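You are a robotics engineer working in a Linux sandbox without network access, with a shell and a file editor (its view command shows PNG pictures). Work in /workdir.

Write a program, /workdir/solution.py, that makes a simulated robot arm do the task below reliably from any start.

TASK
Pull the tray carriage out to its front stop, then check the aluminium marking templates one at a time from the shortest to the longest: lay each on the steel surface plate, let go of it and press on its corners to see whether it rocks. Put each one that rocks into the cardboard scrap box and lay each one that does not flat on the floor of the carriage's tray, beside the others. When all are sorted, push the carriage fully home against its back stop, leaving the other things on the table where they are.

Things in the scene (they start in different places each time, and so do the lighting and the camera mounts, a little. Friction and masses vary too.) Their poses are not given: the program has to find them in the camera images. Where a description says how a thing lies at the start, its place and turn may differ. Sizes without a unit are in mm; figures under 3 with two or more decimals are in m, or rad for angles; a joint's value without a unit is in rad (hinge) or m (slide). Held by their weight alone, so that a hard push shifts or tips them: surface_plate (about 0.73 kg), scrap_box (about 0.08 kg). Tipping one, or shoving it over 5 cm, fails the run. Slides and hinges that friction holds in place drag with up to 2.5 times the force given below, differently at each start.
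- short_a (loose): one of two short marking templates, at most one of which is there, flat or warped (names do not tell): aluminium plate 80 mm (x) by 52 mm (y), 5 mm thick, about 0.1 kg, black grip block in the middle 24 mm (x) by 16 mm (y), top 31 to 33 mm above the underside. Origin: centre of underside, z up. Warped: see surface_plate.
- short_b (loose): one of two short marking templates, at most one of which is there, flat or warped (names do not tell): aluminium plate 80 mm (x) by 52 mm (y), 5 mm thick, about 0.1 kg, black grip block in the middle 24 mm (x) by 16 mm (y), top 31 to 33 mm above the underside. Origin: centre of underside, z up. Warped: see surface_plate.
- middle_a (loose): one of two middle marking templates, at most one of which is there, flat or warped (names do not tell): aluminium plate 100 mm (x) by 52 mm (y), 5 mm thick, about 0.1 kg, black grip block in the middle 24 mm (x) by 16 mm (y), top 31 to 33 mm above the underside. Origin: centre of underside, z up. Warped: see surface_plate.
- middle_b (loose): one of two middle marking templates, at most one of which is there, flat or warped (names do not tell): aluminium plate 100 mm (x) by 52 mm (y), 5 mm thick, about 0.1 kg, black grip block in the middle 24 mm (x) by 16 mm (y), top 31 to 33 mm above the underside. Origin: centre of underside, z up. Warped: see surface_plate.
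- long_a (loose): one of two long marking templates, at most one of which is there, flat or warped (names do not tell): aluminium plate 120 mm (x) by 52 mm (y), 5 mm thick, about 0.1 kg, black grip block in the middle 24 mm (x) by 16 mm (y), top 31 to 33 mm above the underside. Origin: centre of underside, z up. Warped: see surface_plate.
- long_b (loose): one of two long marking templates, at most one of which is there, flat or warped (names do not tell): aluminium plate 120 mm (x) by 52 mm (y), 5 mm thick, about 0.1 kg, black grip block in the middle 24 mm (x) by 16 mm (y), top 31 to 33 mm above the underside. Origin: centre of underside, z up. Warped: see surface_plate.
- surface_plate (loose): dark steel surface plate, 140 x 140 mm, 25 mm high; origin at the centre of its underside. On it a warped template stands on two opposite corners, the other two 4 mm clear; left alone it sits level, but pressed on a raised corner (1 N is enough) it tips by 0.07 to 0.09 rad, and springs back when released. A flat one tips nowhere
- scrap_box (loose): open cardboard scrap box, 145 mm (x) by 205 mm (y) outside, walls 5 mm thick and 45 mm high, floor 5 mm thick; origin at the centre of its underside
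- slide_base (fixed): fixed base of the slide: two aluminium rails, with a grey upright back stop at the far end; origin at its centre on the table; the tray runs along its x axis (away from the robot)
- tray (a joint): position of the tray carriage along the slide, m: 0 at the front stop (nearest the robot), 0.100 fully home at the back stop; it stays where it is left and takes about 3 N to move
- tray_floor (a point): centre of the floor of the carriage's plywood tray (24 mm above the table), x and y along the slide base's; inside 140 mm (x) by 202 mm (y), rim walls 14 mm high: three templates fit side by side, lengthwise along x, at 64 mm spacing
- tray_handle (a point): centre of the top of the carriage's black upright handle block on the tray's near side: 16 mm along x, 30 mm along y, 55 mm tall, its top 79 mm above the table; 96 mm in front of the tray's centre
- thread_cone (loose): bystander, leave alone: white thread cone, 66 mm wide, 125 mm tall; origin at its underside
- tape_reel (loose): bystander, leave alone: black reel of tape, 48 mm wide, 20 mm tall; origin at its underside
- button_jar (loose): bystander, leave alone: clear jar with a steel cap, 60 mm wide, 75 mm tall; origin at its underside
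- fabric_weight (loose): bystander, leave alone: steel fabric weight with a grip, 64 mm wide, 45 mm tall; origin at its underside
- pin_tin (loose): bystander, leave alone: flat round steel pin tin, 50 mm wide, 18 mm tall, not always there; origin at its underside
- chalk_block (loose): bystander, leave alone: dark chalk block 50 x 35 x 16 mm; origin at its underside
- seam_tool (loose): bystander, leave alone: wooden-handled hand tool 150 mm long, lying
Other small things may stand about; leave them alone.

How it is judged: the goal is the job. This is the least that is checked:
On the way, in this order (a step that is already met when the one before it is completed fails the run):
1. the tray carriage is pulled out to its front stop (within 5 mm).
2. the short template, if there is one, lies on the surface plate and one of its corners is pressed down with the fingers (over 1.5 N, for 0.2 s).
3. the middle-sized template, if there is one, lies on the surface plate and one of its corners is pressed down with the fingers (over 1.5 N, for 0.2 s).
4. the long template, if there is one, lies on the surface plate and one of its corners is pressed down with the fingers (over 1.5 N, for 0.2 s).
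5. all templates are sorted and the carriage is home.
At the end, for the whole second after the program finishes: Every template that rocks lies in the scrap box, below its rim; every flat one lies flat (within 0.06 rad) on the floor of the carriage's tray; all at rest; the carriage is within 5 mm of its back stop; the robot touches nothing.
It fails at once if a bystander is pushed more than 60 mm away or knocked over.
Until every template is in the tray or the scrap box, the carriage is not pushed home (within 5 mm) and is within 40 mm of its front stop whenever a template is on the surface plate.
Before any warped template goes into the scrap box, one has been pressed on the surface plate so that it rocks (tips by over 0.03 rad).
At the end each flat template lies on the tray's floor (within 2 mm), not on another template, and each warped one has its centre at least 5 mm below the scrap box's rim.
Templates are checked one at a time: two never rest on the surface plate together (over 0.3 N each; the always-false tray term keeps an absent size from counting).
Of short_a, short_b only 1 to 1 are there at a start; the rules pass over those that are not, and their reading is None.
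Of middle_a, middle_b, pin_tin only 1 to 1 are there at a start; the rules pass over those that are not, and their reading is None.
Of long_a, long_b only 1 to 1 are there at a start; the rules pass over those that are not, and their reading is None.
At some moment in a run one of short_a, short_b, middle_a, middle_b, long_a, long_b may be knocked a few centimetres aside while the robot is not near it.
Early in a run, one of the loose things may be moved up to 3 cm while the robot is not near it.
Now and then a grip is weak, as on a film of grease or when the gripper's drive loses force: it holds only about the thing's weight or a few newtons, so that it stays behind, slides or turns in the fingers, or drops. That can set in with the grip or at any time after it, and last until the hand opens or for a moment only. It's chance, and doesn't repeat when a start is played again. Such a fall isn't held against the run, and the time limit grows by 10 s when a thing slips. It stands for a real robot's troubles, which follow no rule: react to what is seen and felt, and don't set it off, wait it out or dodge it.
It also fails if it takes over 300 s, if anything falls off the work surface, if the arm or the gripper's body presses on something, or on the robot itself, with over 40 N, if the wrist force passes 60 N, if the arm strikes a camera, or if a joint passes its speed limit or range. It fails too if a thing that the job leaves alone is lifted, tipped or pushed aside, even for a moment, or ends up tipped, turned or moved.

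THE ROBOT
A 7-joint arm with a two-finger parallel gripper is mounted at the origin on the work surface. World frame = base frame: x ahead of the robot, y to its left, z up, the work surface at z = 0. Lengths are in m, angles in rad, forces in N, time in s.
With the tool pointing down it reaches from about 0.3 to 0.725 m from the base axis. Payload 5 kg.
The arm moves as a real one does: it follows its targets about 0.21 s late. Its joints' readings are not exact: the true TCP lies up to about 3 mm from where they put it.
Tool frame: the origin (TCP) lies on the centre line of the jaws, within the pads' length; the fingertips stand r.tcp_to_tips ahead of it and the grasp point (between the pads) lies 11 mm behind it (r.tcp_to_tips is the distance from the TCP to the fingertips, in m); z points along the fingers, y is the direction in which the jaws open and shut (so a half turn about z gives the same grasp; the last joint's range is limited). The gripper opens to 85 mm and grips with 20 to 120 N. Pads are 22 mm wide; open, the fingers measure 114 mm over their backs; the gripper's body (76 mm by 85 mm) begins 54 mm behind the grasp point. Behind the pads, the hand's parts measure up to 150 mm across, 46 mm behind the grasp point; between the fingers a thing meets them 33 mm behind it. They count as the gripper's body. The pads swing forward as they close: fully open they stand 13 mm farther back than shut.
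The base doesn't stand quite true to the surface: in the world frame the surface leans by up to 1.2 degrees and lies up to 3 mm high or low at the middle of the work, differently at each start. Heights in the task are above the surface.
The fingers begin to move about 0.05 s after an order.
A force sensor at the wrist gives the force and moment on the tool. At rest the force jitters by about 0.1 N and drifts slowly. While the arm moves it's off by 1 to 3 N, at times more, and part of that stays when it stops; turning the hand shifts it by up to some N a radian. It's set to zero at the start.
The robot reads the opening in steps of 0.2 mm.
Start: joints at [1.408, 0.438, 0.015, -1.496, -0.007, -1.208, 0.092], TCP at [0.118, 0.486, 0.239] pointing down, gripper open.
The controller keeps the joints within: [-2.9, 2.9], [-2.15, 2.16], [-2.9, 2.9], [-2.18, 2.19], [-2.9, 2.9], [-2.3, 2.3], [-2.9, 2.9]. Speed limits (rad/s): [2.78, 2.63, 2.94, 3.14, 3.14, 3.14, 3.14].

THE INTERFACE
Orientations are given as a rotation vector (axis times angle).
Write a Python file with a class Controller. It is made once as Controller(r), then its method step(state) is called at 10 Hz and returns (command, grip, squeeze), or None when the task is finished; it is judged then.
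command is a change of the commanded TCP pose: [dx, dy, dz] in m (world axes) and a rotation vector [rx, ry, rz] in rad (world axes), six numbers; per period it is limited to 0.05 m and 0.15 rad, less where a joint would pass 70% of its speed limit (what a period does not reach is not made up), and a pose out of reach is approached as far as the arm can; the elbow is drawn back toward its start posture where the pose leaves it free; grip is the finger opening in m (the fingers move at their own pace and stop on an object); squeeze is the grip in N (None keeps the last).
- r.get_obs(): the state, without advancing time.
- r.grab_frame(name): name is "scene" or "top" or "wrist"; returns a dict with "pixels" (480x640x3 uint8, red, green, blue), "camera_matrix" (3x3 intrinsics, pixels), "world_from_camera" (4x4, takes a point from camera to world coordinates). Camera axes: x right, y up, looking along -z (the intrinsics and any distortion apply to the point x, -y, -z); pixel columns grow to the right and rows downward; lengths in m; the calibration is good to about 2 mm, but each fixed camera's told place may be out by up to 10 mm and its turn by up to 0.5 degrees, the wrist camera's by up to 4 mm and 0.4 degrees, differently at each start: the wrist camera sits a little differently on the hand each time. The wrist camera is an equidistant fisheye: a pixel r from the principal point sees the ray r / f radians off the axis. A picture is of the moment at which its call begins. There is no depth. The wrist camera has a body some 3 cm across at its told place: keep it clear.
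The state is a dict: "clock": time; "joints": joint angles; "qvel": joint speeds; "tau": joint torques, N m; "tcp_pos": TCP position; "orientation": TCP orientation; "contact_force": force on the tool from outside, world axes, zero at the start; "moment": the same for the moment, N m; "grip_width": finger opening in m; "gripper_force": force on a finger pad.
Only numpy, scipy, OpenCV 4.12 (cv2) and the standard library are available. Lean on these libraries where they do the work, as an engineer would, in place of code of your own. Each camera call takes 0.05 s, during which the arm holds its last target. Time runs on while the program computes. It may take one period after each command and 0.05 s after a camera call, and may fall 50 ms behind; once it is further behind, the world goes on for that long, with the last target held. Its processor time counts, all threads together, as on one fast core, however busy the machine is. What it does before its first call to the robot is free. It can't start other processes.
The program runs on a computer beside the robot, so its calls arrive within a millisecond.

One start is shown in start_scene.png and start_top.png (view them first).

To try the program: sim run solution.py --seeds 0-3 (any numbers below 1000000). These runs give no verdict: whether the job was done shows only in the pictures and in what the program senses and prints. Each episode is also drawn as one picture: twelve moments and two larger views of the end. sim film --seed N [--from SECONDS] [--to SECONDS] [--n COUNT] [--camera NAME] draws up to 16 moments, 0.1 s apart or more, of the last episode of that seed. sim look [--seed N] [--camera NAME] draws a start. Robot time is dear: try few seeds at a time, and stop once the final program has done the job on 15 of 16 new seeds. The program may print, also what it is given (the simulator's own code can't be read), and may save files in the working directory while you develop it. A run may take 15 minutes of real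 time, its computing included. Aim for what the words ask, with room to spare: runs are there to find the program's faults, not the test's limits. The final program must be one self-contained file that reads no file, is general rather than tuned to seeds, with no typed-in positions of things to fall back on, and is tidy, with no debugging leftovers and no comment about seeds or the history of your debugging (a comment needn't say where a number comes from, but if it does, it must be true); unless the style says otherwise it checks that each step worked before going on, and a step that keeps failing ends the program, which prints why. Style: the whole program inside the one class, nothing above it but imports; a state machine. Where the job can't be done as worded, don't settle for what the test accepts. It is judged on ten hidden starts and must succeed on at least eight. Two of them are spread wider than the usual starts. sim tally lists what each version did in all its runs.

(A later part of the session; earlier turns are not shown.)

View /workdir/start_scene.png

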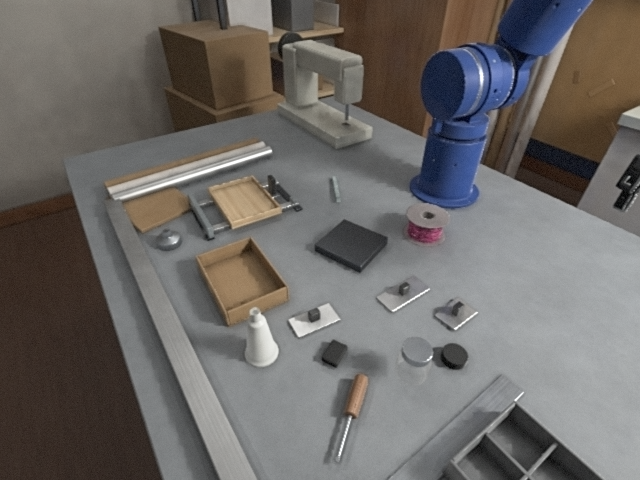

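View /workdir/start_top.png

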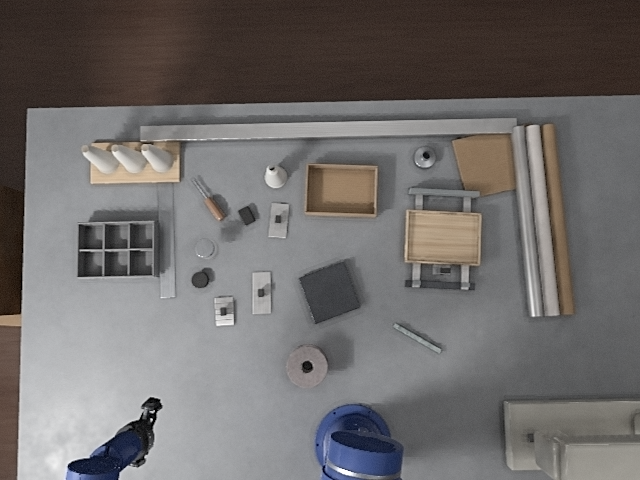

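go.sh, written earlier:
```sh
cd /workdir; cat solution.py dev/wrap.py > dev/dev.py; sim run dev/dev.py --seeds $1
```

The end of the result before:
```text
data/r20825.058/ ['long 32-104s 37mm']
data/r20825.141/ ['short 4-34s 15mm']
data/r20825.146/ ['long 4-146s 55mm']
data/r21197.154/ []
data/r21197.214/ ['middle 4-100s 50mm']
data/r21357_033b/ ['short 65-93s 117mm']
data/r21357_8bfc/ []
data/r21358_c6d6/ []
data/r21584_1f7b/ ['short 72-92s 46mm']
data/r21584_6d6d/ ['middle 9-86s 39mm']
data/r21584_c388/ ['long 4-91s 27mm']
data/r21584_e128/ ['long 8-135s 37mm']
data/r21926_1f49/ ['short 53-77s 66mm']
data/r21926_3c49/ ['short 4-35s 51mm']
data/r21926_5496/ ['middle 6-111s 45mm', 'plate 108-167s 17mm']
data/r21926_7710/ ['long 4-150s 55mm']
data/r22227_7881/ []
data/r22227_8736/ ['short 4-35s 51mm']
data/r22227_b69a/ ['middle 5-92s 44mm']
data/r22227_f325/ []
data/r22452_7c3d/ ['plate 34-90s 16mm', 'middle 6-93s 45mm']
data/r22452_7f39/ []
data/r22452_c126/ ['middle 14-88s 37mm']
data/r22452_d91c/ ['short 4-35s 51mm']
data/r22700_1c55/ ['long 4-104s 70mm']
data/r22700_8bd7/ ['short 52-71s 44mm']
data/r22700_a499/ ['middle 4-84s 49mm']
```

```bash
cd /workdir && cat -n solution.py | sed -n 1,440p
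```

```bash
cd /workdir && cat -n solution.py | sed -n 440,900p; cat dev/ed.py dev/go.sh dev/wrap.py dev/drop.py
```

```text
     1	import itertools
     2	
     3	import cv2
     4	import numpy as np
     5	from scipy.ndimage import gaussian_filter1d, grey_opening
     6	from scipy.optimize import least_squares
     7	from scipy.spatial.transform import Rotation
     8	
     9	
    10	class Controller:
    11	    """Checks marking templates for rocking and sorts them into the tray or the scrap box.
    12	
    13	    A state machine: each state is a generator method that yields one command per period and returns
    14	    the next state (None when the program is over).
    15	
    16	        survey -> identify -> calibrate -> pull_carriage -> choose_goal -> locate
    17	        locate -> pick -> carry -> lay -> locate    until the template lies where it should
    18	        locate -> press_corners -> choose_goal      when it lies untested on the surface plate
    19	        locate -> choose_goal -> push_carriage      when the last one is sorted
    20	        dropped -> choose_goal                      when a template leaves the fingers
    21	        locate -> search_lost -> locate             when it is not where it was expected
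    22	
    23	    Poses are 4x4 matrices in the world; a thing's pose is the centre of its outline as seen from above.
    24	    """
    25	
    26	    class Failure(Exception):
    27	        """A step kept failing; the message says why."""
    28	
    29	    TEMPLATES = ("short", "middle", "long")
    30	    # Outline along x and y, its height above the table, and RGB weights that make the inside the brighter side.
    31	    SHAPES = {
    32	        "short": (0.080, 0.052, 0.005, (0, 0, 1)),
    33	        "middle": (0.100, 0.052, 0.005, (0, 0, 1)),
    34	        "long": (0.120, 0.052, 0.005, (0, 0, 1)),
    35	        "plate": (0.140, 0.140, 0.020, (-1 / 3, -1 / 3, -1 / 3)),
    36	        "box": (0.145, 0.205, 0.045, (1, 0, -1)),
    37	        "tray": (0.150, 0.212, 0.038, (1, 0, -1)),
    38	    }
    39	    # Height of the supporting face over the outline; the plate's rounded edges put its outline below its face.
    40	    FLOOR = {"plate": 0.005, "box": -0.040, "tray": -0.014}
    41	    # Sideways places of the templates, from the middle of the box or the tray, in the order of filling.
    42	    SLOTS = {"box": (-0.063, -0.004, 0.055), "tray": (0.064, 0.0, -0.064)}
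    43	    WALL = 0.005                              # of the box and the tray
    44	    THICKNESS = 0.005                         # of a template
    45	    BLOCK_SIZE, BLOCK_RISE = (0.024, 0.016), 0.026
    46	    HANDLE_X, HANDLE_DEPTH, HANDLE_RISE = -0.096, 0.016, 0.041    # from the tray's outline
    47	    STROKE = 0.100
    48	
    49	    PERIOD = 0.1
    50	    DOWN = np.array([0.0, 0.0, -1.0])
    51	    PAD_WIDTH = 0.022
    52	    SQUEEZE = 25.0
    53	    WIDE_PLAY, NARROW_PLAY = 0.017, 0.010     # how much wider than the block the jaws open
    54	    TIP_GAP = 0.009                           # from the fingertips to a gripped template's plate
    55	    APPROACH, TEST_LIFT = 0.028, 0.012
    56	    TRAVEL_HEIGHT = 0.150                     # the empty fingers clear the thread cone
    57	    CARRY_HIGH, CARRY_LOW = 0.170, 0.120      # a gripped template clears the thread cone, or the tray's handle
    58	    EASY_REACH = 0.69                         # farther out, the hand leans
    59	    TOUCH_FORCE, PRESS_FORCE, BUMP_FORCE, STOP_FORCE = 3.5, 11.0, 7.0, 13.0
    60	
    61	    FLAT_BELOW, ROCKS_ABOVE = 0.035, 0.055    # rad of tipping; between the two the test is repeated
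    62	    LEVEL_BELOW = 0.12                        # rad; a template that seems to lean less is taken as level
    63	    GOOD_MATCH, SURE_MATCH = 0.75, 0.85       # asked of a level template and of a fallen one
    64	    FINE_PIXEL = 0.0002
    65	    GLINT_WIDTH = 0.0026                      # thinner bright lines are highlights on the block's rounded edges
    66	
    67	    def __init__(self, r):
    68	        cv2.setNumThreads(1)
    69	        self.robot = r
    70	        self.obs = None
    71	        self.target = None              # commanded tool pose
    72	        self.jaws = 0.085
    73	        self.mount_shift = np.zeros(3)  # correction of the wrist camera's told place, in its own axes
    74	        self.poses = {}                 # last known pose of each thing
    75	        self.candidates = []
    76	        self.queue = []                 # templates still to be sorted, the current one first
    77	        self.rocks = {}                 # verdict of each tested template
    78	        self.slots = {}                 # sideways place of each template in the box or the tray
    79	        self.front = None               # pose of the tray at its front stop
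    80	        self.goal = None                # where the current template is to lie next
    81	        self.held = None                # pose of the gripped template in the tool frame
    82	        self.grip_picture = None        # its block as seen just after gripping
    83	        self.tries = {}
    84	        self.state = self.activity = None
    85	        self.enter(self.survey)
    86	
    87	    # ------------------------------------------------------------------ state machine
    88	
    89	    def step(self, state):
    90	        self.obs = state
    91	        if self.target is None:
    92	            self.target = self.tool()
    93	        if self.held is not None and state["grip_width"] < 0.7 * self.BLOCK_SIZE[1]:
    94	            self.enter(self.dropped)
    95	        while self.state is not None:
    96	            try:
    97	                return next(self.activity), self.jaws, self.SQUEEZE
    98	            except StopIteration as transition:
    99	                self.enter(transition.value)
   100	            except self.Failure as failure:
   101	                print(f"Giving up in {self.state.__name__}: {failure}")
   102	                self.enter(None)
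   103	        return None
   104	
   105	    def enter(self, state):
   106	        self.state = state
   107	        self.activity = state() if state else None
   108	
   109	    def attempt(self, what, limit):
   110	        """Count a try at something and return its number; too many end the program."""
   111	        self.tries[what] = self.tries.get(what, 0) + 1
   112	        if self.tries[what] > limit:
   113	            raise self.Failure(f"could not {what} in {limit} tries")
   114	        return self.tries[what]
   115	
   116	    # ------------------------------------------------------------------ states
   117	
   118	    def survey(self):
   119	        """Find everything roughly with the top camera."""
   120	        if self.attempt("find the plate, the box, the tray and the short and long templates", 3) > 1:
   121	            yield from self.clear_top_view()
   122	        view = self.view("top")
   123	        plate, = self.scan_table(view, "plate", np.arange(-0.78, 0.79, 0.06), 1)
   124	        bins = self.scan_table(view, "box", np.arange(-0.8, 0.81, 0.05), 2)
   125	        if min(score for score, _ in [plate] + bins) < 0.3:
   126	            return self.survey
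   127	        # Box and tray are alike in size; the plywood is the brighter.
   128	        box, tray = sorted((pose for _, pose in bins), key=lambda p: self.rectify(view, p, 0.06, 0.003).mean())
   129	        self.poses["plate"] = self.facing_outward(plate[1], 4)
   130	        self.poses["box"] = box
   131	        self.poses["tray"] = self.at_height(tray, self.SHAPES["tray"][2])
   132	        self.candidates = [pose for pose in self.spot_templates(view) if not (
   133	            self.over("tray", pose, 0.09, 0.0) or self.over("box", pose) or self.over("plate", pose))][:5]
   134	        return self.identify
   135	
   136	    def identify(self):
   137	        """Look closely at each candidate to learn which templates are there."""
   138	        missing = [name for name in self.TEMPLATES if name not in self.poses]
   139	        while self.candidates and missing:
   140	            spot = self.candidates.pop(0)
   141	            name = yield from self.look_at_template(spot, self.TEMPLATES)
   142	            if not name:
   143	                name = yield from self.look_at_template(spot, self.TEMPLATES, self.quarter_turn(spot))
   144	            missing = [other for other in missing if other != name]
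   145	        if "short" in missing or "long" in missing:
   146	            return self.survey
   147	        self.queue = [name for name in self.TEMPLATES if name in self.poses]
   148	        print("Templates:", ", ".join(self.queue))
   149	        return self.calibrate
   150	
   151	    def calibrate(self):
   152	        """Find how the wrist camera sits on the hand, from one template seen at two turns of the hand."""
   153	        nearest = sorted(self.queue, key=lambda name: self.distance(self.poses[name], self.tool()))
   154	        name = nearest[(self.attempt("calibrate the wrist camera", 3) - 1) % len(nearest)]
   155	        turns, places = [], []
   156	        for turn in (0.0, self.quarter_turn(self.poses[name])):
   157	            if not (yield from self.look_at_template(self.poses[name], [name], turn)):
   158	                return self.calibrate
   159	            turns.append(self.view()["pose"][:3, :3])
   160	            places.append(self.poses[name][:3, 3])
   161	        shift = np.linalg.lstsq(turns[0] - turns[1], places[1] - places[0], rcond=0.2)[0]
   162	        if np.linalg.norm(shift) > 0.010:
   163	            return self.calibrate
   164	        self.mount_shift = shift
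   165	        return self.pull_carriage
   166	
   167	    def pull_carriage(self):
   168	        """Hook the shut fingers behind the handle and draw it to the front stop."""
   169	        self.attempt("pull the carriage to its front stop", 4)
   170	        self.jaws = 0.0
   171	        before = yield from self.look_at("tray")
   172	        stopped, travel = yield from self.slide_carriage(-1, 0.0)
   173	        after = yield from self.look_at("tray")
   174	        if not stopped or abs(self.local(before, after)[0] + travel) > 0.008:
   175	            return self.pull_carriage
   176	        self.front = after
   177	        return self.choose_goal
   178	
   179	    def choose_goal(self):
   180	        """Decide where the current template goes next, and look at that place while the hand is empty."""
   181	        place = self.place_for(self.queue[0]) if self.queue else "tray"
   182	        if self.queue:
   183	            pose = yield from self.look_at(place)
   184	            if place == "tray" and self.local(self.front, pose)[0] > 0.010:
   185	                return self.pull_carriage
   186	        for other in self.sorted_into(place):
   187	            seen = yield from self.look_at_template(self.poses[other], [other])
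   188	            if not seen or not self.lies_well(other, 0.008):
   189	                self.attempt("keep the sorted templates in place", 4)
   190	                self.queue.insert(0, other)
   191	                return self.choose_goal
   192	        if not self.queue:
   193	            return self.push_carriage
   194	        name = self.queue[0]
   195	        x = y = 0.0
   196	        if place != "plate":
   197	            y = self.slots.setdefault(name, self.SLOTS[place][len(self.sorted_into(place))])
   198	        if place == "box":
   199	            x = -max(0.0, (self.SHAPES["box"][0] - self.SHAPES[name][0]) / 2 - self.WALL - 0.012)
   200	        self.goal = self.poses[place] @ self.pose((x, y, self.FLOOR[place] + self.THICKNESS))
   201	        return self.locate
   202	
   203	    def locate(self):
   204	        """Look at the current template and go on from where it really lies."""
   205	        name = self.queue[0]
   206	        if not (yield from self.look_at_template(self.poses[name], [name], self.grip_turn(name))):
   207	            return self.search_lost
   208	        if not self.lies_well(name, 0.006):
   209	            return self.pick
   210	        if name not in self.rocks:
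   211	            return self.press_corners
   212	        print(f"The {name} template lies in the {self.place_for(name)}")
   213	        self.queue.pop(0)
   214	        return self.choose_goal
   215	
   216	    def pick(self):
   217	        """Grip the block and check that the template comes up with the hand."""
   218	        name = self.queue[0]
   219	        tries = self.attempt(f"bring the {name} template to the {self.place_for(name)}", 7)
   220	        template, turn = self.poses[name], self.grip_turn(name)
   221	        level = self.is_level(template)
   222	        width = self.BLOCK_SIZE[0 if turn else 1]
   223	        cramped = level and not turn and any(self.over(place, template, 0.04, 0.04) for place in ("box", "tray"))
   224	        self.jaws = width + (self.NARROW_PLAY if cramped else self.WIDE_PLAY)
   225	        lean = 0.0 if turn else self.lean_to_reach(template, self.goal)
   226	        ready = template @ self.pose((0, 0, self.APPROACH), turn) @ self.hand(
   227	            (0, 0, self.TIP_GAP + self.robot.tcp_to_tips), lean)
   228	        yield from self.move(self.at_height(ready, self.TRAVEL_HEIGHT), settle=False)
   229	        if not (yield from self.move(ready)):
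   230	            raise self.Failure(f"the {name} template is out of reach")
   231	        if (yield from self.creep(-template[:3, 2], 0.03 if level else 0.008, self.APPROACH, self.BUMP_FORCE)):
   232	            yield from self.back_off()
   233	            return self.locate
   234	        yield from self.set_jaws(0.0)
   235	        if abs(self.obs["grip_width"] - width) > 0.0035:
   236	            yield from self.let_go()
   237	            return self.locate
   238	        self.held = np.linalg.inv(self.tool()) @ template
   239	        self.held[1, 3] = 0.0
   240	        self.grip_picture = self.block_in_hand()
   241	        yield from self.move(self.raised(self.target, self.TEST_LIFT), 0.08)
   242	        if tries <= 4 and level and (self.obs["gripper_force"] < 0.6 * self.SQUEEZE or self.slip() > 0):
   243	            print(f"The grip on the {name} template is weak or has slid; gripping it afresh")
   244	            yield from self.creep(self.DOWN, 0.006, self.TEST_LIFT, self.TOUCH_FORCE)
   245	            yield from self.let_go()
   246	            return self.locate
   247	        return self.carry
   248	
   249	    def carry(self):
   250	        """Take the template over its goal, just high enough to clear what may stand on the way."""
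   251	        name = self.queue[0]
   252	        among_bystanders = not any(self.over(place, self.poses[name], 0.02, 0.02) for place in self.FLOOR)
   253	        height = self.CARRY_HIGH if among_bystanders else self.CARRY_LOW
   254	        yield from self.move(self.at_height(self.target, height), 0.2, settle=False)
   255	        if not (yield from self.move(self.at_height(self.goal @ np.linalg.inv(self.held), height), 0.25)):
   256	            raise self.Failure(f"the {self.place_for(name)} is out of reach")
   257	        if among_bystanders:
   258	            yield from self.move(self.at_height(self.target, self.CARRY_LOW - 0.02), 0.15)
   259	        return self.lay
   260	
   261	    def lay(self):
   262	        """Set the template down, the last stretch by feel; a longer one if its place in the fingers is in doubt."""
   263	        name = self.queue[0]
   264	        slip = self.slip()
   265	        if slip > 0:
   266	            print(f"The {name} template seems to have slid in the fingers; lowering it with more care")
   267	        stretch = slip + (0.009 if self.is_level(self.poses[name]) else 0.018)
   268	        free = self.target[2, 3] - (self.goal @ np.linalg.inv(self.held))[2, 3] - stretch
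   269	        if not (yield from self.creep(self.DOWN, 0.04, free, self.BUMP_FORCE)):
   270	            yield from self.creep(self.DOWN, 0.005, stretch + 0.010, self.TOUCH_FORCE)
   271	        yield from self.let_go()
   272	        self.poses[name] = self.goal
   273	        return self.locate
   274	
   275	    def press_corners(self):
   276	        """Press two neighbouring corners, one of each diagonal, and watch whether the template tips."""
   277	        name = self.queue[0]
   278	        self.attempt(f"tell whether the {name} template rocks", 4)
   279	        length, width = self.SHAPES[name][:2]
   280	        self.jaws = 0.0
   281	        readings = []
   282	        for side in (1, -1):
   283	            above = self.poses[name] @ self.hand(
   284	                (-length / 2 - 0.002, side * (width / 2 - 0.0015), self.robot.tcp_to_tips + 0.010))
   285	            if not readings:
   286	                yield from self.move(self.raised(above, 0.04), settle=False)
   287	            yield from self.move(above, 0.15)
   288	            before = self.block_on_plate(name)
   289	            pressed = yield from self.press(0.022)
   290	            during = self.block_on_plate(name)
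   291	            yield from self.move(above, 0.15)
   292	            after = self.block_on_plate(name)
   293	            shifts = [self.block_shift(rest, during, np.array(self.BLOCK_SIZE) + 0.004) for rest in (before, after)]
   294	            if not pressed or any(shift is None for shift in shifts):
   295	                return self.locate
   296	            # Tipping about the other diagonal swings the block's top toward the pressed side, and back on release.
   297	            lever = (self.BLOCK_RISE + self.THICKNESS) * length / np.hypot(length, width)
   298	            readings.append([side * shift[1] / lever for shift in shifts])
   299	        tip = max(min(reading) for reading in readings)
   300	        if tip < self.ROCKS_ABOVE and np.max(readings) > self.FLAT_BELOW:
   301	            return self.locate
   302	        self.rocks[name] = tip >= self.ROCKS_ABOVE
   303	        print(f"The {name} template tips by {tip:.3f} rad:", "it rocks" if self.rocks[name] else "it is flat")
   304	        return self.choose_goal
   305	
   306	    def push_carriage(self):
   307	        """Push the handle with the shut fingers until the carriage is felt and seen to be home."""
   308	        self.jaws = 0.0
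   309	        tray = yield from self.look_at("tray")
   310	        while True:
   311	            self.attempt("push the carriage home", 3)
   312	            stopped, _ = yield from self.slide_carriage(1, self.STROKE - self.local(self.front, tray)[0])
   313	            tray = yield from self.look_at("tray")
   314	            if stopped and self.local(self.front, tray)[0] > self.STROKE - 0.004:
   315	                print("All templates are sorted and the carriage is home")
   316	                return None
   317	
   318	    def dropped(self):
   319	        """The fingers have shut on nothing: stop and look for the template below the hand."""
   320	        name = self.queue[0]
   321	        print(f"The {name} template slipped out of the fingers")
   322	        self.poses[name] = self.at_height(self.level(self.tool() @ self.held), self.THICKNESS)
   323	        self.held = None
   324	        yield from self.rise()
   325	        return self.choose_goal
   326	
   327	    def search_lost(self):
   328	        """Search the whole table for a template that is not where it was expected."""
   329	        name = self.queue[0]
   330	        self.attempt(f"find the {name} template", 3)
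   331	        yield from self.clear_top_view()
   332	        spots = [spot for spot in self.spot_templates(self.view("top")) if not self.is_another(name, spot)]
   333	        for spot in spots[:3]:
   334	            if (yield from self.look_at_template(spot, [name])):
   335	                return self.locate
   336	        return self.search_lost
   337	
   338	    # ------------------------------------------------------------------ judging where things lie
   339	
   340	    def place_for(self, name):
   341	        if name not in self.rocks:
   342	            return "plate"
   343	        return "box" if self.rocks[name] else "tray"
   344	
   345	    def sorted_into(self, place):
   346	        return [name for name in self.slots if self.place_for(name) == place and name not in self.queue]
   347	
   348	    def over(self, place, pose, margin_x=0.0, margin_y=0.0):
   349	        """Whether a pose's centre is within the widened outline of the plate, box or tray."""
   350	        limits = np.array(self.SHAPES[place][:2]) / 2 + (margin_x, margin_y)
   351	        return bool(np.all(np.abs(self.local(self.poses[place], pose)[:2]) < limits))
   352	
   353	    def is_another(self, name, pose):
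   354	        """Whether a template of another size is known to lie at this pose."""
   355	        return any(self.distance(self.poses[other], pose) < 0.025
   356	                   for other in self.TEMPLATES if other != name and other in self.poses)
   357	
   358	    def lies_well(self, name, slot_tolerance):
   359	        """Whether a template lies level on the floor of its place, within its edges and within its slot."""
   360	        place, pose = self.place_for(name), self.poses[name]
   361	        half = np.array([*self.SHAPES[name][:2], 0]) / 2
   362	        corners = self.apply(np.linalg.inv(self.poses[place]) @ pose,
   363	                             half * [(1, 1, 0), (1, -1, 0), (-1, 1, 0), (-1, -1, 0)])
   364	        if not self.is_level(pose) or abs(corners[0, 2] - self.FLOOR[place] - self.THICKNESS) > 0.009:
   365	            return False
   366	        limits = np.array(self.SHAPES[place][:2]) / 2 - (0.002 if place == "plate" else self.WALL - 0.002)
   367	        if np.any(np.abs(corners[:, :2]) > limits):
   368	            return False
   369	        return place == "plate" or bool(np.all(np.abs(corners[:, 1] - self.slots[name]) < half[1] + slot_tolerance))
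   370	
   371	    # ------------------------------------------------------------------ motion
   372	
   373	    def tool(self):
   374	        pose = self.pose(self.obs["tcp_pos"])
   375	        pose[:3, :3] = Rotation.from_rotvec(self.obs["orientation"]).as_matrix()
   376	        return pose
   377	
   378	    def grip_turn(self, name):
   379	        """The hand's turn from a template's own axes when looking at it and gripping it.
   380	
   381	        Among the things on the table the jaws shut along the template, which keeps the hand's wide knuckles
   382	        over it and away from any neighbour. Elsewhere, and where the hand must lean, they shut across it.
   383	        """
   384	        pose = self.poses[name]
   385	        on_table = name not in self.rocks and self.is_level(pose) and not self.over("plate", pose)
   386	        return self.quarter_turn(pose) if on_table and self.lean_to_reach(pose) < 0.05 else 0.0
   387	
   388	    def quarter_turn(self, pose):
   389	        """A quarter turn from a pose, in a direction that the last joint's range allows."""
   390	        return np.pi / 2 if self.wrap(self.yaw_of(pose) - self.bearing(pose)) < 0.7 else -np.pi / 2
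   391	
   392	    def lean_to_reach(self, *poses):
   393	        """How far the fingers should lean outward from the poses' own z axes to reach them with a bent elbow."""
   394	        return np.clip(max(4 * (np.hypot(*pose[:2, 3]) - self.EASY_REACH) - np.arcsin(pose[2, 0])
   395	                           for pose in poses), 0.0, 0.5)
   396	
   397	    def command(self, shift=(0, 0, 0), turn=(0, 0, 0)):
   398	        self.target[:3, 3] += shift
   399	        self.target[:3, :3] = Rotation.from_rotvec(turn).as_matrix() @ self.target[:3, :3]
   400	        return np.r_[shift, turn].astype(float)
   401	
   402	    def wait(self, seconds):
   403	        for _ in range(round(seconds / self.PERIOD)):
   404	            yield self.command()
   405	
   406	    def settle(self):
   407	        yield from self.wait(0.3)
   408	        for _ in range(10):
   409	            if np.abs(self.obs["qvel"]).max() < 0.015:
   410	                return
   411	            yield self.command()
   412	
   413	    def move(self, goal, speed=0.35, settle=True):
   414	        """Move in a straight line with a smooth start and stop; return whether the hand got there."""
   415	        for _ in range(3):
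   416	            shift, turn = self.difference(self.target, goal)
   417	            distance, angle = np.linalg.norm(shift), np.linalg.norm(turn)
   418	            duration = max(1.5 * distance / speed, 1.5 * angle / 1.3, 2 * np.sqrt(distance))
   419	            phase = np.linspace(0, 1, int(duration / self.PERIOD) + 2)
   420	            for share in np.diff(phase * phase * (3 - 2 * phase)):
   421	                yield self.command(shift * share, turn * share)
   422	            if not settle:
   423	                return True
   424	            yield from self.settle()
   425	            if not self.is_near(goal, 0.0035):
   426	                yield from self.wait(0.3)
   427	            if self.is_near(goal, 0.0035):
   428	                return True
   429	            # The controller does not make up what it could not follow, so aim again from the true pose.
   430	            self.target = self.tool()
   431	        return self.is_near(goal, 0.005)
   432	
   433	    def is_near(self, goal, tolerance):
   434	        shift, turn = self.difference(self.tool(), goal)
   435	        return np.linalg.norm(shift) < tolerance and np.linalg.norm(turn) < 6 * tolerance
   436	
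   437	    def rise(self):
   438	        if self.target[2, 3] < self.TRAVEL_HEIGHT - 0.005:
   439	            yield from self.move(self.at_height(self.target, self.TRAVEL_HEIGHT), settle=False)
   440
```

```text
   440	
   441	    def travel(self, goal):
   442	        yield from self.rise()
   443	        yield from self.move(goal)
   444	
   445	    def clear_top_view(self):
   446	        """Swing the arm round to the left of the work, out of the top camera's way."""
   447	        yield from self.rise()
   448	        for angle in np.linspace(self.bearing(self.target), 1.35, 3)[1:]:
   449	            yield from self.move(self.pose((0, 0, 0), angle) @ self.hand((0.5, 0, 0.24)), settle=False)
   450	        yield from self.settle()
   451	
   452	    def resistance(self, direction, zero):
   453	        return float((zero - self.obs["contact_force"]) @ direction)
   454	
   455	    def creep(self, direction, speed, distance, limit, zero=None):
   456	        """Advance until the resistance passes the limit (then ease off and return True) or the distance is gone."""
   457	        zero = self.obs["contact_force"].copy() if zero is None else zero
   458	        count = max(1, int(np.ceil(distance / speed / self.PERIOD)))
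   459	        for stride in [distance / count] * count + [0.0] * 3:
   460	            yield self.command(direction * stride)
   461	            if self.resistance(direction, zero) > limit:
   462	                lead = (self.target[:3, 3] - self.obs["tcp_pos"]) @ direction
   463	                yield self.command(-direction * max(lead, 0.0))
   464	                return True
   465	        return False
   466	
   467	    def press(self, distance):
   468	        """Press down and hold briefly; return whether it was held. The arm's lag adds 0.3 s to the hold."""
   469	        zero = self.obs["contact_force"].copy()
   470	        if not (yield from self.creep(self.DOWN, 0.004, distance, self.TOUCH_FORCE)):
   471	            return False
   472	        steady = 0
   473	        for _ in range(40):
   474	            force = self.resistance(self.DOWN, zero)
   475	            steady = steady + 1 if force > self.PRESS_FORCE / 2 else 0
   476	            # The arm is stiff and its joints stick, so a high force cannot be eased; it ends the hold early.
   477	            if steady >= (2 if force > 2 * self.PRESS_FORCE else 4):
   478	                return True
   479	            yield self.command(self.DOWN * np.clip((self.PRESS_FORCE - force) * 3e-5, -0.0004, 0.0003))
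   480	        return False
   481	
   482	    def set_jaws(self, opening):
   483	        self.jaws = opening
   484	        yield from self.wait(0.2)
   485	        for _ in range(15):
   486	            previous = self.obs["grip_width"]
   487	            yield self.command()
   488	            if abs(self.obs["grip_width"] - previous) < 0.0003:
   489	                return
   490	
   491	    def let_go(self):
   492	        self.held = None
   493	        yield from self.set_jaws(max(self.obs["grip_width"], self.BLOCK_SIZE[1]) + self.NARROW_PLAY)
   494	        yield from self.back_off()
   495	
   496	    def back_off(self):
   497	        yield from self.move(self.target @ self.pose((0, 0, -self.APPROACH)), 0.12, settle=False)
   498	
   499	    def slide_carriage(self, sense, free_run):
   500	        """Drive the handle along the slide (sense +1 is home); return whether a stop was felt, and the travel."""
   501	        tray, gap = self.poses["tray"], 0.007
   502	        x = self.HANDLE_X - sense * ((self.HANDLE_DEPTH + self.PAD_WIDTH) / 2 + gap)
   503	        start = tray @ self.hand((x, 0, self.HANDLE_RISE - 0.018 + self.robot.tcp_to_tips))
   504	        direction = sense * tray[:3, 0]
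   505	        yield from self.move(self.raised(start, 0.03))
   506	        if (yield from self.creep(self.DOWN, 0.03, 0.03, self.BUMP_FORCE)):
   507	            return False, 0.0
   508	        zero = self.obs["contact_force"].copy()
   509	        stopped = False
   510	        if free_run > 0.02:
   511	            stopped = yield from self.creep(direction, 0.03, gap + free_run - 0.008, self.STOP_FORCE, zero)
   512	        if not stopped:
   513	            stopped = yield from self.creep(direction, 0.009, self.STROKE + 2 * gap, self.STOP_FORCE, zero)
   514	        travel = (self.obs["tcp_pos"] - start[:3, 3]) @ direction - gap
   515	        yield from self.move(self.pose(-direction * gap) @ self.target, 0.05, settle=False)
   516	        yield from self.wait(0.3)
   517	        self.poses["tray"] = self.pose(direction * travel) @ tray
   518	        return stopped, travel
   519	
   520	    # ------------------------------------------------------------------ looking with the wrist camera
   521	
   522	    def overhead(self, pose, distance, ahead, turn=0.0, lean=0.0):
   523	        """The tool pose that puts the wrist camera over a thing, a little ahead of its centre."""
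   524	        camera = self.local(self.tool(), self.view()["pose"])
   525	        eye = pose @ self.pose((ahead, 0, 0), turn) @ self.hand((0, 0, 0), lean) @ self.pose((0, 0, -distance))
   526	        station = eye @ self.pose(-camera)
   527	        return self.pose(pose[:3, 2] * max(0.0, self.TRAVEL_HEIGHT - station[2, 3]) / pose[2, 2]) @ station
   528	
   529	    def look_at(self, name):
   530	        """Measure the plate, the box or the tray."""
   531	        for distance in (0.29, 0.29, 0.32, 0.27):
   532	            hint = self.poses[name]
   533	            yield from self.travel(self.overhead(hint, distance, 0.025, lean=min(self.lean_to_reach(hint), 0.2)))
   534	            view = self.view()
   535	            yaws = self.yaw_of(hint) + np.arange(-0.4, 0.41, 0.04)
   536	            (score, pose), = self.search(view, name, hint[:3, 3], 0.06, yaws, 0.002, 1)
   537	            pose, seen = self.fit(view, name, pose)
   538	            if score > 0.25 and abs(pose[2, 3] - self.SHAPES[name][2]) < 0.02:
   539	                self.poses[name] = pose
   540	                sides = np.sort(seen.reshape(4, -1).mean(axis=1))
   541	                if sides[1] >= 0.5 and sides.mean() > 0.6 and self.distance(hint, pose) < 0.03:
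   542	                    return pose
   543	        raise self.Failure(f"the {name} cannot be made out")
   544	
   545	    def look_at_template(self, hint, names, turn=0.0):
   546	        """Measure a template of one of the given sizes near the hint; return its name, or None."""
   547	        for _ in range(3):
   548	            if self.is_level(hint):
   549	                yield from self.travel(self.overhead(hint, 0.25, 0.0 if turn else 0.005, turn))
   550	            else:
   551	                yield from self.travel(self.overhead(hint, 0.25, 0.0, lean=self.lean_to_reach(hint)))
   552	            name, pose = self.recognise(self.view(), hint, names)
   553	            if pose is None or (self.distance(hint, pose) < 0.02 and hint[:3, 2] @ pose[:3, 2] > 0.99):
   554	                break
   555	            hint = pose
   556	        if name:
   557	            self.poses[name] = pose
   558	        return name
   559	
   560	    def recognise(self, view, hint, names):
   561	        """The name and pose of a template near the hint; failing that, None and the likeliest pose (or None)."""
   562	        yaws = self.bearing(hint) + np.arange(-1.57, 1.57, 0.07)
   563	        reach = 0.08 if len(names) == 1 else 0.05
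   564	        guesses = [(score, name, rough) for name in names
   565	                   for score, rough in self.search(view, name, hint[:3, 3], reach, yaws, 0.002, 3)
   566	                   if score > 0.25 and not self.is_another(name, rough)]
   567	        fits = [(name, *self.fit_template(view, name, rough)) for _, name, rough in guesses]
   568	        fits = [fit for fit in fits if fit[2] > self.GOOD_MATCH and self.is_level(fit[1])]
   569	        if not fits and len(names) == 1:
   570	            fits = [fit for fit in self.fit_fallen(view, names[0], hint, yaws) if fit[2] > self.SURE_MATCH]
   571	        if fits:
   572	            return max(fits, key=lambda fit: fit[2])[:2]
   573	        return None, max(guesses, key=lambda guess: guess[0])[2] if guesses else None
   574	
   575	    def fit_fallen(self, view, name, hint, yaws):
   576	        """Fits (name, pose, match) of a template that may lie at any height or lean on something."""
   577	        guesses = []
   578	        for height, roll, pitch in itertools.product((0.008, 0.02, 0.032, 0.045), (0, 0.35, 0.6), (0, 0.3, 0.55)):
   579	            centre = np.r_[hint[:2, 3], height]
   580	            guesses += [(score, rough, roll, pitch)
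   581	                        for score, rough in self.search(view, name, centre, 0.07, yaws, 0.003, 2, roll, pitch)
   582	                        if not self.is_another(name, rough)]
   583	        starts = [] if self.is_level(hint) else [hint]
   584	        for _, rough, roll, pitch in sorted(guesses, key=lambda guess: -guess[0])[:8]:
   585	            roll, pitch = max(roll, 0.15), max(pitch, 0.12)
   586	            starts += [rough @ self.tilt(*angles) for angles in itertools.product((roll, -roll), (pitch, -pitch))]
   587	        return [(name, *self.fit_template(view, name, start)) for start in starts]
   588	
   589	    def fit_template(self, view, name, pose):
   590	        """Fit a template's outline and grip block; return the pose and how well they match, from 0 to 1."""
   591	        points, normals = self.outline(self.SHAPES[name][:2])
   592	        # The block's edges are rounded, which makes its top look smaller, and it is darker than the plate.
   593	        block_points, block_normals = self.outline(np.array(self.BLOCK_SIZE) - 0.001)
   594	        block_points, block_normals = block_points + (0, 0, self.BLOCK_RISE), -block_normals
   595	        # Only those edges whose side face is hidden from the camera show as a clean line.
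   596	        hidden = np.sum((block_points - self.local(pose, view["pose"])) * block_normals, axis=1) < 0.005
   597	        model = np.vstack([points, block_points[hidden]]), np.vstack([normals, block_normals[hidden]])
   598	        pose, seen = self.fit(view, name, pose, 6, model)
   599	        if pose[2, 2] > np.cos(self.LEVEL_BELOW):
   600	            pose, seen = self.fit(view, name, self.level(pose), 4, model)
   601	        if pose[2, 2] < 0.65 or not -0.015 < pose[2, 3] < 0.075:
   602	            return pose, 0.0
   603	        sides = seen[:len(points)].reshape(4, -1).mean(axis=1)
   604	        block = seen[len(points):].reshape(-1, 6).mean(axis=1)
   605	        match = 0.4 * sides.mean() + 0.25 * sides.min() + 0.2 * block.mean() + 0.15 * block.min()
   606	        return pose, match - 0.2 * self.length_doubt(view, name, pose)
   607	
   608	    def length_doubt(self, view, name, pose):
   609	        """0 if a fitted template's long sides reach both its ends and stop there, up to 1 if they do not."""
   610	        length, width = self.SHAPES[name][:2]
   611	        inside, beyond = length / 2 - 0.005, length / 2 + 0.009
   612	        along = (-inside, inside, -beyond, beyond, *np.linspace(-0.35, 0.35, 5) * length)
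   613	        points = np.array([(x, side * width / 2, 0) for side in (1, -1) for x in along])
   614	        contrast = self.edges(view, name, pose, points, np.sign(points) * (0, 1, 0), 0.003)[1].reshape(2, -1)
   615	        usual = np.median(contrast[:, 4:], axis=1, keepdims=True)
   616	        share = contrast * usual / (usual ** 2 + 1)
   617	        stops_short = 1 - share[:, :2].max(axis=0).min() / 0.4
   618	        runs_on = share[:, 2:4].min(axis=0).max() / 0.25 - 1
   619	        return np.clip(max(stops_short, runs_on), 0, 1)
   620	
   621	    def block_picture(self, view, template):
   622	        """The grip block's top and its surroundings, rectified as if the template had the given pose."""
   623	        picture = self.rectify(view, template @ self.pose((0, 0, self.BLOCK_RISE)), 0.026, self.FINE_PIXEL)
   624	        return grey_opening(picture.mean(axis=2), round(self.GLINT_WIDTH / self.FINE_PIXEL))
   625	
   626	    def block_on_plate(self, name):
   627	        """A block picture lined up with the template's long sides, so that sliding does not show in it sideways."""
   628	        view = self.view()
   629	        points, normals = self.outline(self.SHAPES[name][:2])
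   630	        sides = normals[:, 1] != 0
   631	        return self.block_picture(view, self.fit(view, name, self.poses[name], 3, (points[sides], normals[sides]))[0])
   632	
   633	    def block_in_hand(self):
   634	        """A block picture of the gripped template, with x along the gap between the fingers."""
   635	        turn = np.arctan2(self.held[0, 1], self.held[0, 0])
   636	        # With the template crosswise the table shows just behind the block, so the picture is taken farther ahead.
   637	        frame = self.pose((0, 0, 0), turn) @ self.pose((0.010 * abs(np.sin(turn)), 0, 0))
   638	        return self.block_picture(self.view(), self.tool() @ self.held @ frame)
   639	
   640	    def block_shift(self, first, second, size):
   641	        """How far the middle patch of one block picture has moved in another, or None if it is not found."""
   642	        border_x, border_y = np.round((len(first) - np.array(size) / self.FINE_PIXEL) / 2).astype(int)
   643	        patch = first[border_y:-border_y, border_x:-border_x]
   644	        if size[1] < self.BLOCK_SIZE[1]:
   645	            # A strip narrower than the block can only show a shift along x.
   646	            second, border_y = second[border_y:-border_y], 0
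   647	        _, likeness, _, place = cv2.minMaxLoc(cv2.matchTemplate(second, patch, cv2.TM_CCOEFF_NORMED))
   648	        return (np.array(place) - (border_x, border_y)) * self.FINE_PIXEL if likeness > 0.6 else None
   649	
   650	    def slip(self):
   651	        """About how far, at most, the gripped template may have sunk in the fingers; 0 if it has not moved."""
   652	        shift = self.block_shift(self.grip_picture, self.block_in_hand(), (0.034, 0.008))
   653	        if shift is None:
   654	            return 0.025
   655	        return min(3 * abs(shift[0]), 0.025) if abs(shift[0]) > 0.0011 else 0.0
   656	
   657	    # ------------------------------------------------------------------ image processing
   658	
   659	    def view(self, camera="wrist"):
   660	        frame = self.robot.grab_frame(camera)
   661	        pose = np.array(frame["world_from_camera"])
   662	        if camera == "wrist":
   663	            pose = pose @ self.pose(self.mount_shift)
   664	        return {"image": frame["pixels"].astype(np.float32), "matrix": frame["camera_matrix"],
   665	                "pose": pose, "fisheye": camera == "wrist"}
   666	
   667	    def project(self, view, points):
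   668	        x, y, z = np.moveaxis(self.apply(np.linalg.inv(view["pose"]), points) * (1, -1, -1), -1, 0)
   669	        radius = np.hypot(x, y) + 1e-12
   670	        scale = np.arctan2(radius, z) / radius if view["fisheye"] else 1 / z
   671	        k = view["matrix"]
   672	        return k[0, 0] * x * scale + k[0, 2], k[1, 1] * y * scale + k[1, 2]
< truncated lines 234-236 >
...e colours that a picture shows at a 2-D array of world points."""
   676	        u, v = self.project(view, points)
   677	        return cv2.remap(view["image"], u.astype(np.float32), v.astype(np.float32), cv2.INTER_LINEAR,
   678	                         borderMode=cv2.BORDER_REPLICATE)
   679	
   680	    def rectify(self, view, pose, half, step):
   681	        """A square of the pose's xy plane as a picture: columns along x, rows along y."""
   682	        count = round(half / step)
   683	        y, x = np.mgrid[-count:count + 1, -count:count + 1] * step
   684	        return self.sample(view, self.apply(pose, np.dstack([x, y, 0 * x])))
   685	
   686	    def scan_table(self, view, name, yaws, count):
   687	        """Search the part of the table that lies ahead of the arm."""
   688	        return self.search(view, name, np.array([0.5, 0.0, self.SHAPES[name][2]]), 0.55, yaws, 0.0025, count)
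   689	
   690	    def spot_templates(self, view):
   691	        """Places within reach that look like a template, the likeliest first."""
   692	        results = [result for name in self.TEMPLATES
   693	                   for result in self.scan_table(view, name, np.arange(-1.57, 1.57, 0.1), 6)]
   694	        spots = []
   695	        for score, pose in sorted(results, key=lambda result: -result[0]):
   696	            if (score > 0.4 and -0.9 < self.bearing(pose) < 1.25 and 0.3 < np.hypot(*pose[:2, 3]) < 0.8
   697	                    and all(self.distance(spot, pose) > 0.045 for spot in spots)):
   698	                spots.append(self.facing_outward(pose, 2))
   699	        return spots
   700	
   701	    def search(self, view, name, centre, reach, yaws, step, count, roll=0.0, pitch=0.0):
   702	        """The best (score, level pose) matches of an outline, foreshortened by roll and pitch, near a centre."""
   703	        size_x, size_y = np.array(self.SHAPES[name][:2]) * np.cos([pitch, roll])
   704	        half = reach + np.hypot(size_x, size_y) / 2 + 0.01
   705	        colour = self.rectify(view, self.pose(centre), half, step)
   706	        plane = colour @ np.float32(self.SHAPES[name][3])
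   707	        shape, middle = plane.shape, (len(plane) // 2,) * 2
   708	        half_x, half_y = round(size_x / 2 / step), round(size_y / 2 / step)
   709	        best, best_yaw = np.zeros_like(plane), np.zeros_like(plane)
   710	        for yaw in yaws:
   711	            turn = cv2.getRotationMatrix2D(middle, np.degrees(yaw), 1)
   712	            image = cv2.warpAffine(plane, turn, shape, borderMode=cv2.BORDER_REPLICATE)
   713	            dx, dy = cv2.Sobel(image, -1, 1, 0, scale=1 / 8), cv2.Sobel(image, -1, 0, 1, scale=1 / 8)
   714	            norm = cv2.magnitude(dx, dy) + 3
   715	            dx, dy = cv2.blur(dx / norm, (1, 2 * half_y - 1)), cv2.blur(dy / norm, (2 * half_x - 1, 1))
   716	            sides = [sign * np.roll(slope, sign * offset, axis)
   717	                     for slope, offset, axis in ((dx, half_x, 1), (dy, half_y, 0)) for sign in (1, -1)]
   718	            # A shadow or a highlight can reverse an edge's contrast; such an edge counts half.
   719	            sides = [np.maximum(side, -0.5 * side) for side in sides]
   720	            score = 0.75 * sum(sides) / 4 + 0.25 * np.minimum.reduce(sides)
   721	            score = cv2.warpAffine(score, turn, shape, flags=cv2.INTER_LINEAR | cv2.WARP_INVERSE_MAP)
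   722	            best_yaw[score > best] = yaw
   723	            best = np.maximum(best, score)
   724	
   725	        def window(size):
   726	            return (round(size / step) | 1,) * 2
   727	
   728	        if name in self.TEMPLATES:
   729	            block_level = self.rectify(view, self.pose(centre + (0, 0, self.BLOCK_RISE)), half, step)[..., 2]
   730	            darkness = 1 - cv2.blur(block_level, window(0.014)) / (cv2.blur(plane, window(0.048)) + 1)
   731	            darkness = cv2.dilate(darkness, np.ones(window(2 * self.BLOCK_RISE * np.sin(max(roll, pitch)))))
   732	            best *= np.clip(darkness / 0.25, 0, 1)
   733	        elif name == "plate" and not view["fisheye"]:
   734	            value = colour.max(axis=2)
   735	            best *= np.clip((1 - cv2.blur(value, window(0.11)) / np.percentile(value, 70)) / 0.3, 0, 1)
   736	        best *= cv2.circle(np.zeros(shape, np.uint8), middle, round(reach / step), 1, -1)
   737	        results = []
   738	        for _ in range(count):
   739	            _, score, _, (column, row) = cv2.minMaxLoc(best)
   740	            offset = np.array([column - middle[0], row - middle[1], 0]) * step
   741	            results.append((score, self.pose(centre + offset, best_yaw[row, column])))
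   742	            cv2.circle(best, (column, row), round(0.8 * min(size_x, size_y) / step), 0, -1)
   743	        return results
   744	
   745	    @staticmethod
   746	    def outline(size):
   747	        """Six points on each side of a rectangle, and their outward normals."""
   748	        size = np.array([*size, 0])
   749	        normals = np.repeat([(1.0, 0, 0), (-1.0, 0, 0), (0, 1.0, 0), (0, -1.0, 0)], 6, axis=0)
   750	        along = np.tile(np.linspace(-1, 1, 6), 4)[:, None] * np.cross(normals, (0, 0, 1))
   751	        return normals * size / 2 + along * (0.45 * size - 0.004), normals
   752	
   753	    def edges(self, view, name, pose, points, normals, reach):
   754	        """The strongest edge, darkening along the normal, near each point: its world position and contrast."""
   755	        step = 0.0002
   756	        offsets = np.arange(-reach - 0.002, reach + 0.002, step)
   757	        lines = points[:, None] + offsets[:, None] * normals[:, None]
   758	        tangents = np.cross(normals, (0, 0, 1))[:, None]
   759	        profiles = np.mean([self.sample(view, self.apply(pose, lines + along * tangents))
   760	                            for along in np.linspace(-0.003, 0.003, 7)], axis=0) @ np.float32(self.SHAPES[name][3])
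   761	        on_block = points[:, 2] > 0
   762	        profiles[on_block] = grey_opening(profiles, (1, round(self.GLINT_WIDTH / step)))[on_block]
   763	        fall = -gaussian_filter1d(profiles, 0.0006 / step, axis=1, order=1) * (0.001 / step)
   764	        best = np.argmax(np.maximum(fall, -0.4 * fall) * (np.abs(offsets) <= reach), axis=1)
   765	        return self.apply(pose, points + offsets[best, None] * normals), fall[np.arange(len(points)), best]
   766	
   767	    def fit(self, view, name, pose, freedoms=4, model=None):
   768	        """Refine the first so many of x, y, yaw, z, roll and pitch; also rate how well each edge point is seen."""
   769	        points, normals = model or self.outline(self.SHAPES[name][:2])
   770	        on_block = points[:, 2] > 0
   771	
   772	        def moved(change):
   773	            """The change is in mm and in hundredths of a radian."""
   774	            x, y, yaw, z, roll, pitch = np.r_[change, np.zeros(6 - freedoms)]
   775	            result = pose @ self.pose((x / 1000, y / 1000, z / 1000), yaw / 100)
   776	            return result @ self.tilt(roll / 100, pitch / 100) if freedoms > 4 else result
   777	
   778	        def misfit(change):
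   779	            """How many mm beside each model edge the ray to the found edge passes."""
   780	            inverse = np.linalg.inv(moved(change))
   781	            eye, ends = self.apply(inverse, view["pose"][:3, 3]), self.apply(inverse, found)
   782	            hits = eye + (ends - eye) * ((eye[2] - points[:, 2:]) / (eye[2] - ends[:, 2:]))
   783	            return np.sum((hits - points) * normals, axis=1) * 1000
   784	
   785	        for reach in (0.007, 0.004, 0.003):
   786	            found, contrast = self.edges(view, name, pose, points, normals, reach)
   787	            strength = np.maximum(contrast, -0.4 * contrast)
   788	            weight = np.clip(strength / 4, 0, 1) * np.where(on_block & (freedoms < 6), 0.1, 1)
   789	            change = least_squares(lambda c: np.r_[misfit(c) * weight, 0.01 * c], np.zeros(freedoms),
   790	                                   loss="soft_l1", f_scale=reach * 200, max_nfev=8).x
   791	            tolerance = np.where(on_block | (name == "plate"), 2.0, 1.2)
   792	            seen = (np.abs(misfit(change)) < tolerance) * np.clip(strength / max(3, 0.35 * np.median(strength)), 0, 1)
   793	            pose = moved(change)
   794	        return pose, seen
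   795	
   796	    # ------------------------------------------------------------------ geometry
   797	
   798	    @staticmethod
   799	    def pose(position, yaw=0.0):
   800	        cos, sin = np.cos(yaw), np.sin(yaw)
   801	        x, y, z = position
   802	        return np.array([[cos, -sin, 0, x], [sin, cos, 0, y], [0, 0, 1, z], [0, 0, 0, 1]], float)
   803	
   804	    @staticmethod
   805	    def tilt(roll, pitch):
   806	        pose = np.eye(4)
   807	        pose[:3, :3] = Rotation.from_euler("xy", (roll, pitch)).as_matrix()
   808	        return pose
   809	
   810	    def hand(self, position, lean=0.0):
   811	        """A tool pose pointing down with its jaws along y, the fingers leaning toward +x."""
   812	        return self.pose(position) @ self.tilt(np.pi, -lean)
   813	
   814	    def level(self, pose):
   815	        return self.pose(pose[:3, 3], self.yaw_of(pose))
   816	
   817	    def facing_outward(self, pose, symmetry):
   818	        """Of the level poses that look alike for a shape of this symmetry, the one with x most away from the base."""
   819	        bearing = self.bearing(pose)
   820	        return self.pose(pose[:3, 3], bearing + self.wrap(symmetry * (self.yaw_of(pose) - bearing)) / symmetry)
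   821	
   822	    def raised(self, pose, height):
   823	        return self.pose((0, 0, height)) @ pose
   824	
   825	    def at_height(self, pose, height):
   826	        return self.raised(pose, height - pose[2, 3])
   827	
   828	    def local(self, frame, pose):
   829	        """The position of a pose in another's frame."""
   830	        return self.apply(np.linalg.inv(frame), pose[:3, 3])
   831	
   832	    @staticmethod
   833	    def is_level(pose):
   834	        return pose[2, 2] > 0.9999
   835	
   836	    @staticmethod
   837	    def yaw_of(pose):
   838	        return np.arctan2(pose[1, 0], pose[0, 0])
   839	
   840	    @staticmethod
   841	    def bearing(pose):
   842	        return np.arctan2(pose[1, 3], pose[0, 3])
   843	
   844	    @staticmethod
   845	    def wrap(angle):
   846	        return (angle + np.pi) % (2 * np.pi) - np.pi
   847	
   848	    @staticmethod
   849	    def distance(first, second):
   850	        """The distance between two poses as seen from above."""
   851	        return np.linalg.norm(first[:2, 3] - second[:2, 3])
   852	
   853	    @staticmethod
   854	    def apply(pose, points):
   855	        return np.asarray(points) @ pose[:3, :3].T + pose[:3, 3]
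   856	
   857	    @staticmethod
   858	    def difference(start, end):
   859	        return end[:3, 3] - start[:3, 3], Rotation.from_matrix(end[:3, :3] @ start[:3, :3].T).as_rotvec()
class Ed:
    def __init__(s): s.t=open('/workdir/solution.py').read()
    def rep(s,a,b):
        assert s.t.count(a)==1,(s.t.count(a),a); s.t=s.t.replace(a,b)
    def meth(s,name,new):
        i=s.t.index('    def %s('%name); import re
        m=re.search(r'\n\n    (def |@|# ---)',s.t[i:]); s.t=s.t[:i]+new.strip('\n')+s.t[i+m.start():]
    def save(s): open('/workdir/solution.py','w').write(s.t)
cd /workdir; cat solution.py dev/wrap.py > dev/dev.py; sim run dev/dev.py --seeds $1

import pickle as _pk, time as _tm, os as _os
_Base = Controller
class Controller(_Base):
    def __init__(s, r):
        s._log=[]; s._n=0; s._dir=None; s._peak={}; s._ev=[]
        np.set_printoptions(precision=4,suppress=True,linewidth=170)
        super().__init__(r)
        s._dir='/workdir/data/r%d_%s'%(_tm.time()%100000,_os.urandom(2).hex()); _os.makedirs(s._dir); print(s._dir)
        s._f=open(s._dir+'/log.pkl','wb'); s._e=open(s._dir+'/ev.txt','w')
    def _p(s,*a):
        if s._dir: s._e.write('%6.1f '%(s.obs['clock'] if s.obs else 0)+' '.join(str(x) for x in a)+'\n'); s._e.flush()
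    def enter(s,st):
        s._p('==',st.__name__ if st else None); super().enter(st)
    def view(s,camera='wrist'):
        import sys
        v=super().view(camera); v['id']=s._n; who=sys._getframe(1).f_code.co_name
        if who not in('overhead','calibrate'):
            _pk.dump(dict(v,image=v['image'].astype('u1'),t=s.obs['clock'],state=s.state.__name__,who=who,tool=s.tool(),poses=dict(s.poses),held=s.held,name=s.queue[0] if s.queue else None),open(s._dir+'/v%03d.pkl'%s._n,'wb')); s._n+=1
        return v
    def recognise(s,view,hint,names):
        s._m=[]; r=super().recognise(view,hint,names)
        s._p('  rec v%d'%view['id'],names,'->',r[0],*(() if r[1] is None else (r[1][:3,3],'%.3f'%s.yaw_of(r[1]),'tilt %.2f'%np.arccos(min(1,r[1][2,2])))),sorted(s._m,reverse=True)[:4],len(s._m)); return r
    def fit_template(s,view,name,pose):
        r=super().fit_template(view,name,pose); s._m.append('%.2f%s'%(r[1],name[0])); return r
    def fit(s,view,name,pose,*a,**k):
        r=super().fit(view,name,pose,*a,**k)
        if name not in s.TEMPLATES: s._p('  fit v%d'%view['id'],name,r[0][:3,3],'%.3f'%s.yaw_of(r[0]),r[1].reshape(4,-1).mean(1).round(2))
        return r
    def block_shift(s,*a):
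        r=super().block_shift(*a); s._p('  shift',None if r is None else r*1000); return r
    def creep(s,d,speed,dist,limit,zero=None):
        p0=s.target[:3,3].copy(); r=yield from super().creep(d,speed,dist,limit,zero)
        if r or speed<0.0095: s._p('  creep',r,'v',speed,'went %.1f of %.1f'%((s.obs['tcp_pos']-p0)@d*1000,dist*1000),s.obs['tcp_pos'])
        return r
    def hook(s,st,out): return out
    def step(s,st):
        try: out=s.hook(st,super().step(st))
        except Exception:
            import traceback; print(traceback.format_exc()); out=None
        n=s.state.__name__ if s.state else None
        s._peak[n]=max(s._peak.get(n,0),round(float(np.linalg.norm(st['contact_force']))))
        _pk.dump((st,s.target.copy(),n),s._f); s._f.flush()
        if out is None: print('t=%.1f'%st['clock'],'mount',s.mount_shift,{k:v for k,v in s.tries.items() if v>1},{k:v for k,v in s._peak.items() if v>8})
        return out

_B2=Controller
class Controller(_B2):
    _open=0; _done=None
    def hook(s,st,out):
        if s._done is None: s._done=set(); s._rng=np.random.default_rng(int(_tm.time()*1000)); s._d=s._rng.uniform(.005,.025)
        if out is None: return out
        if s._open>0:
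            s._open-=1; return out[0],0.03,out[2]
        if s.state.__name__=='carry' and len(s._done)<2 and st['tcp_pos'][2]>.11:
            n=s.queue[0]; p=s.place_for(n); key=(n,p)
            if key not in s._done and p!='plate' and s.over(p,s.tool(),s._d+.012,s._d+.012):
                s._done.add(key); s._open=2; s._d=s._rng.uniform(.005,.025); print('DEV DROP',key,st['clock']); return out[0],0.03,out[2]
        return out
```

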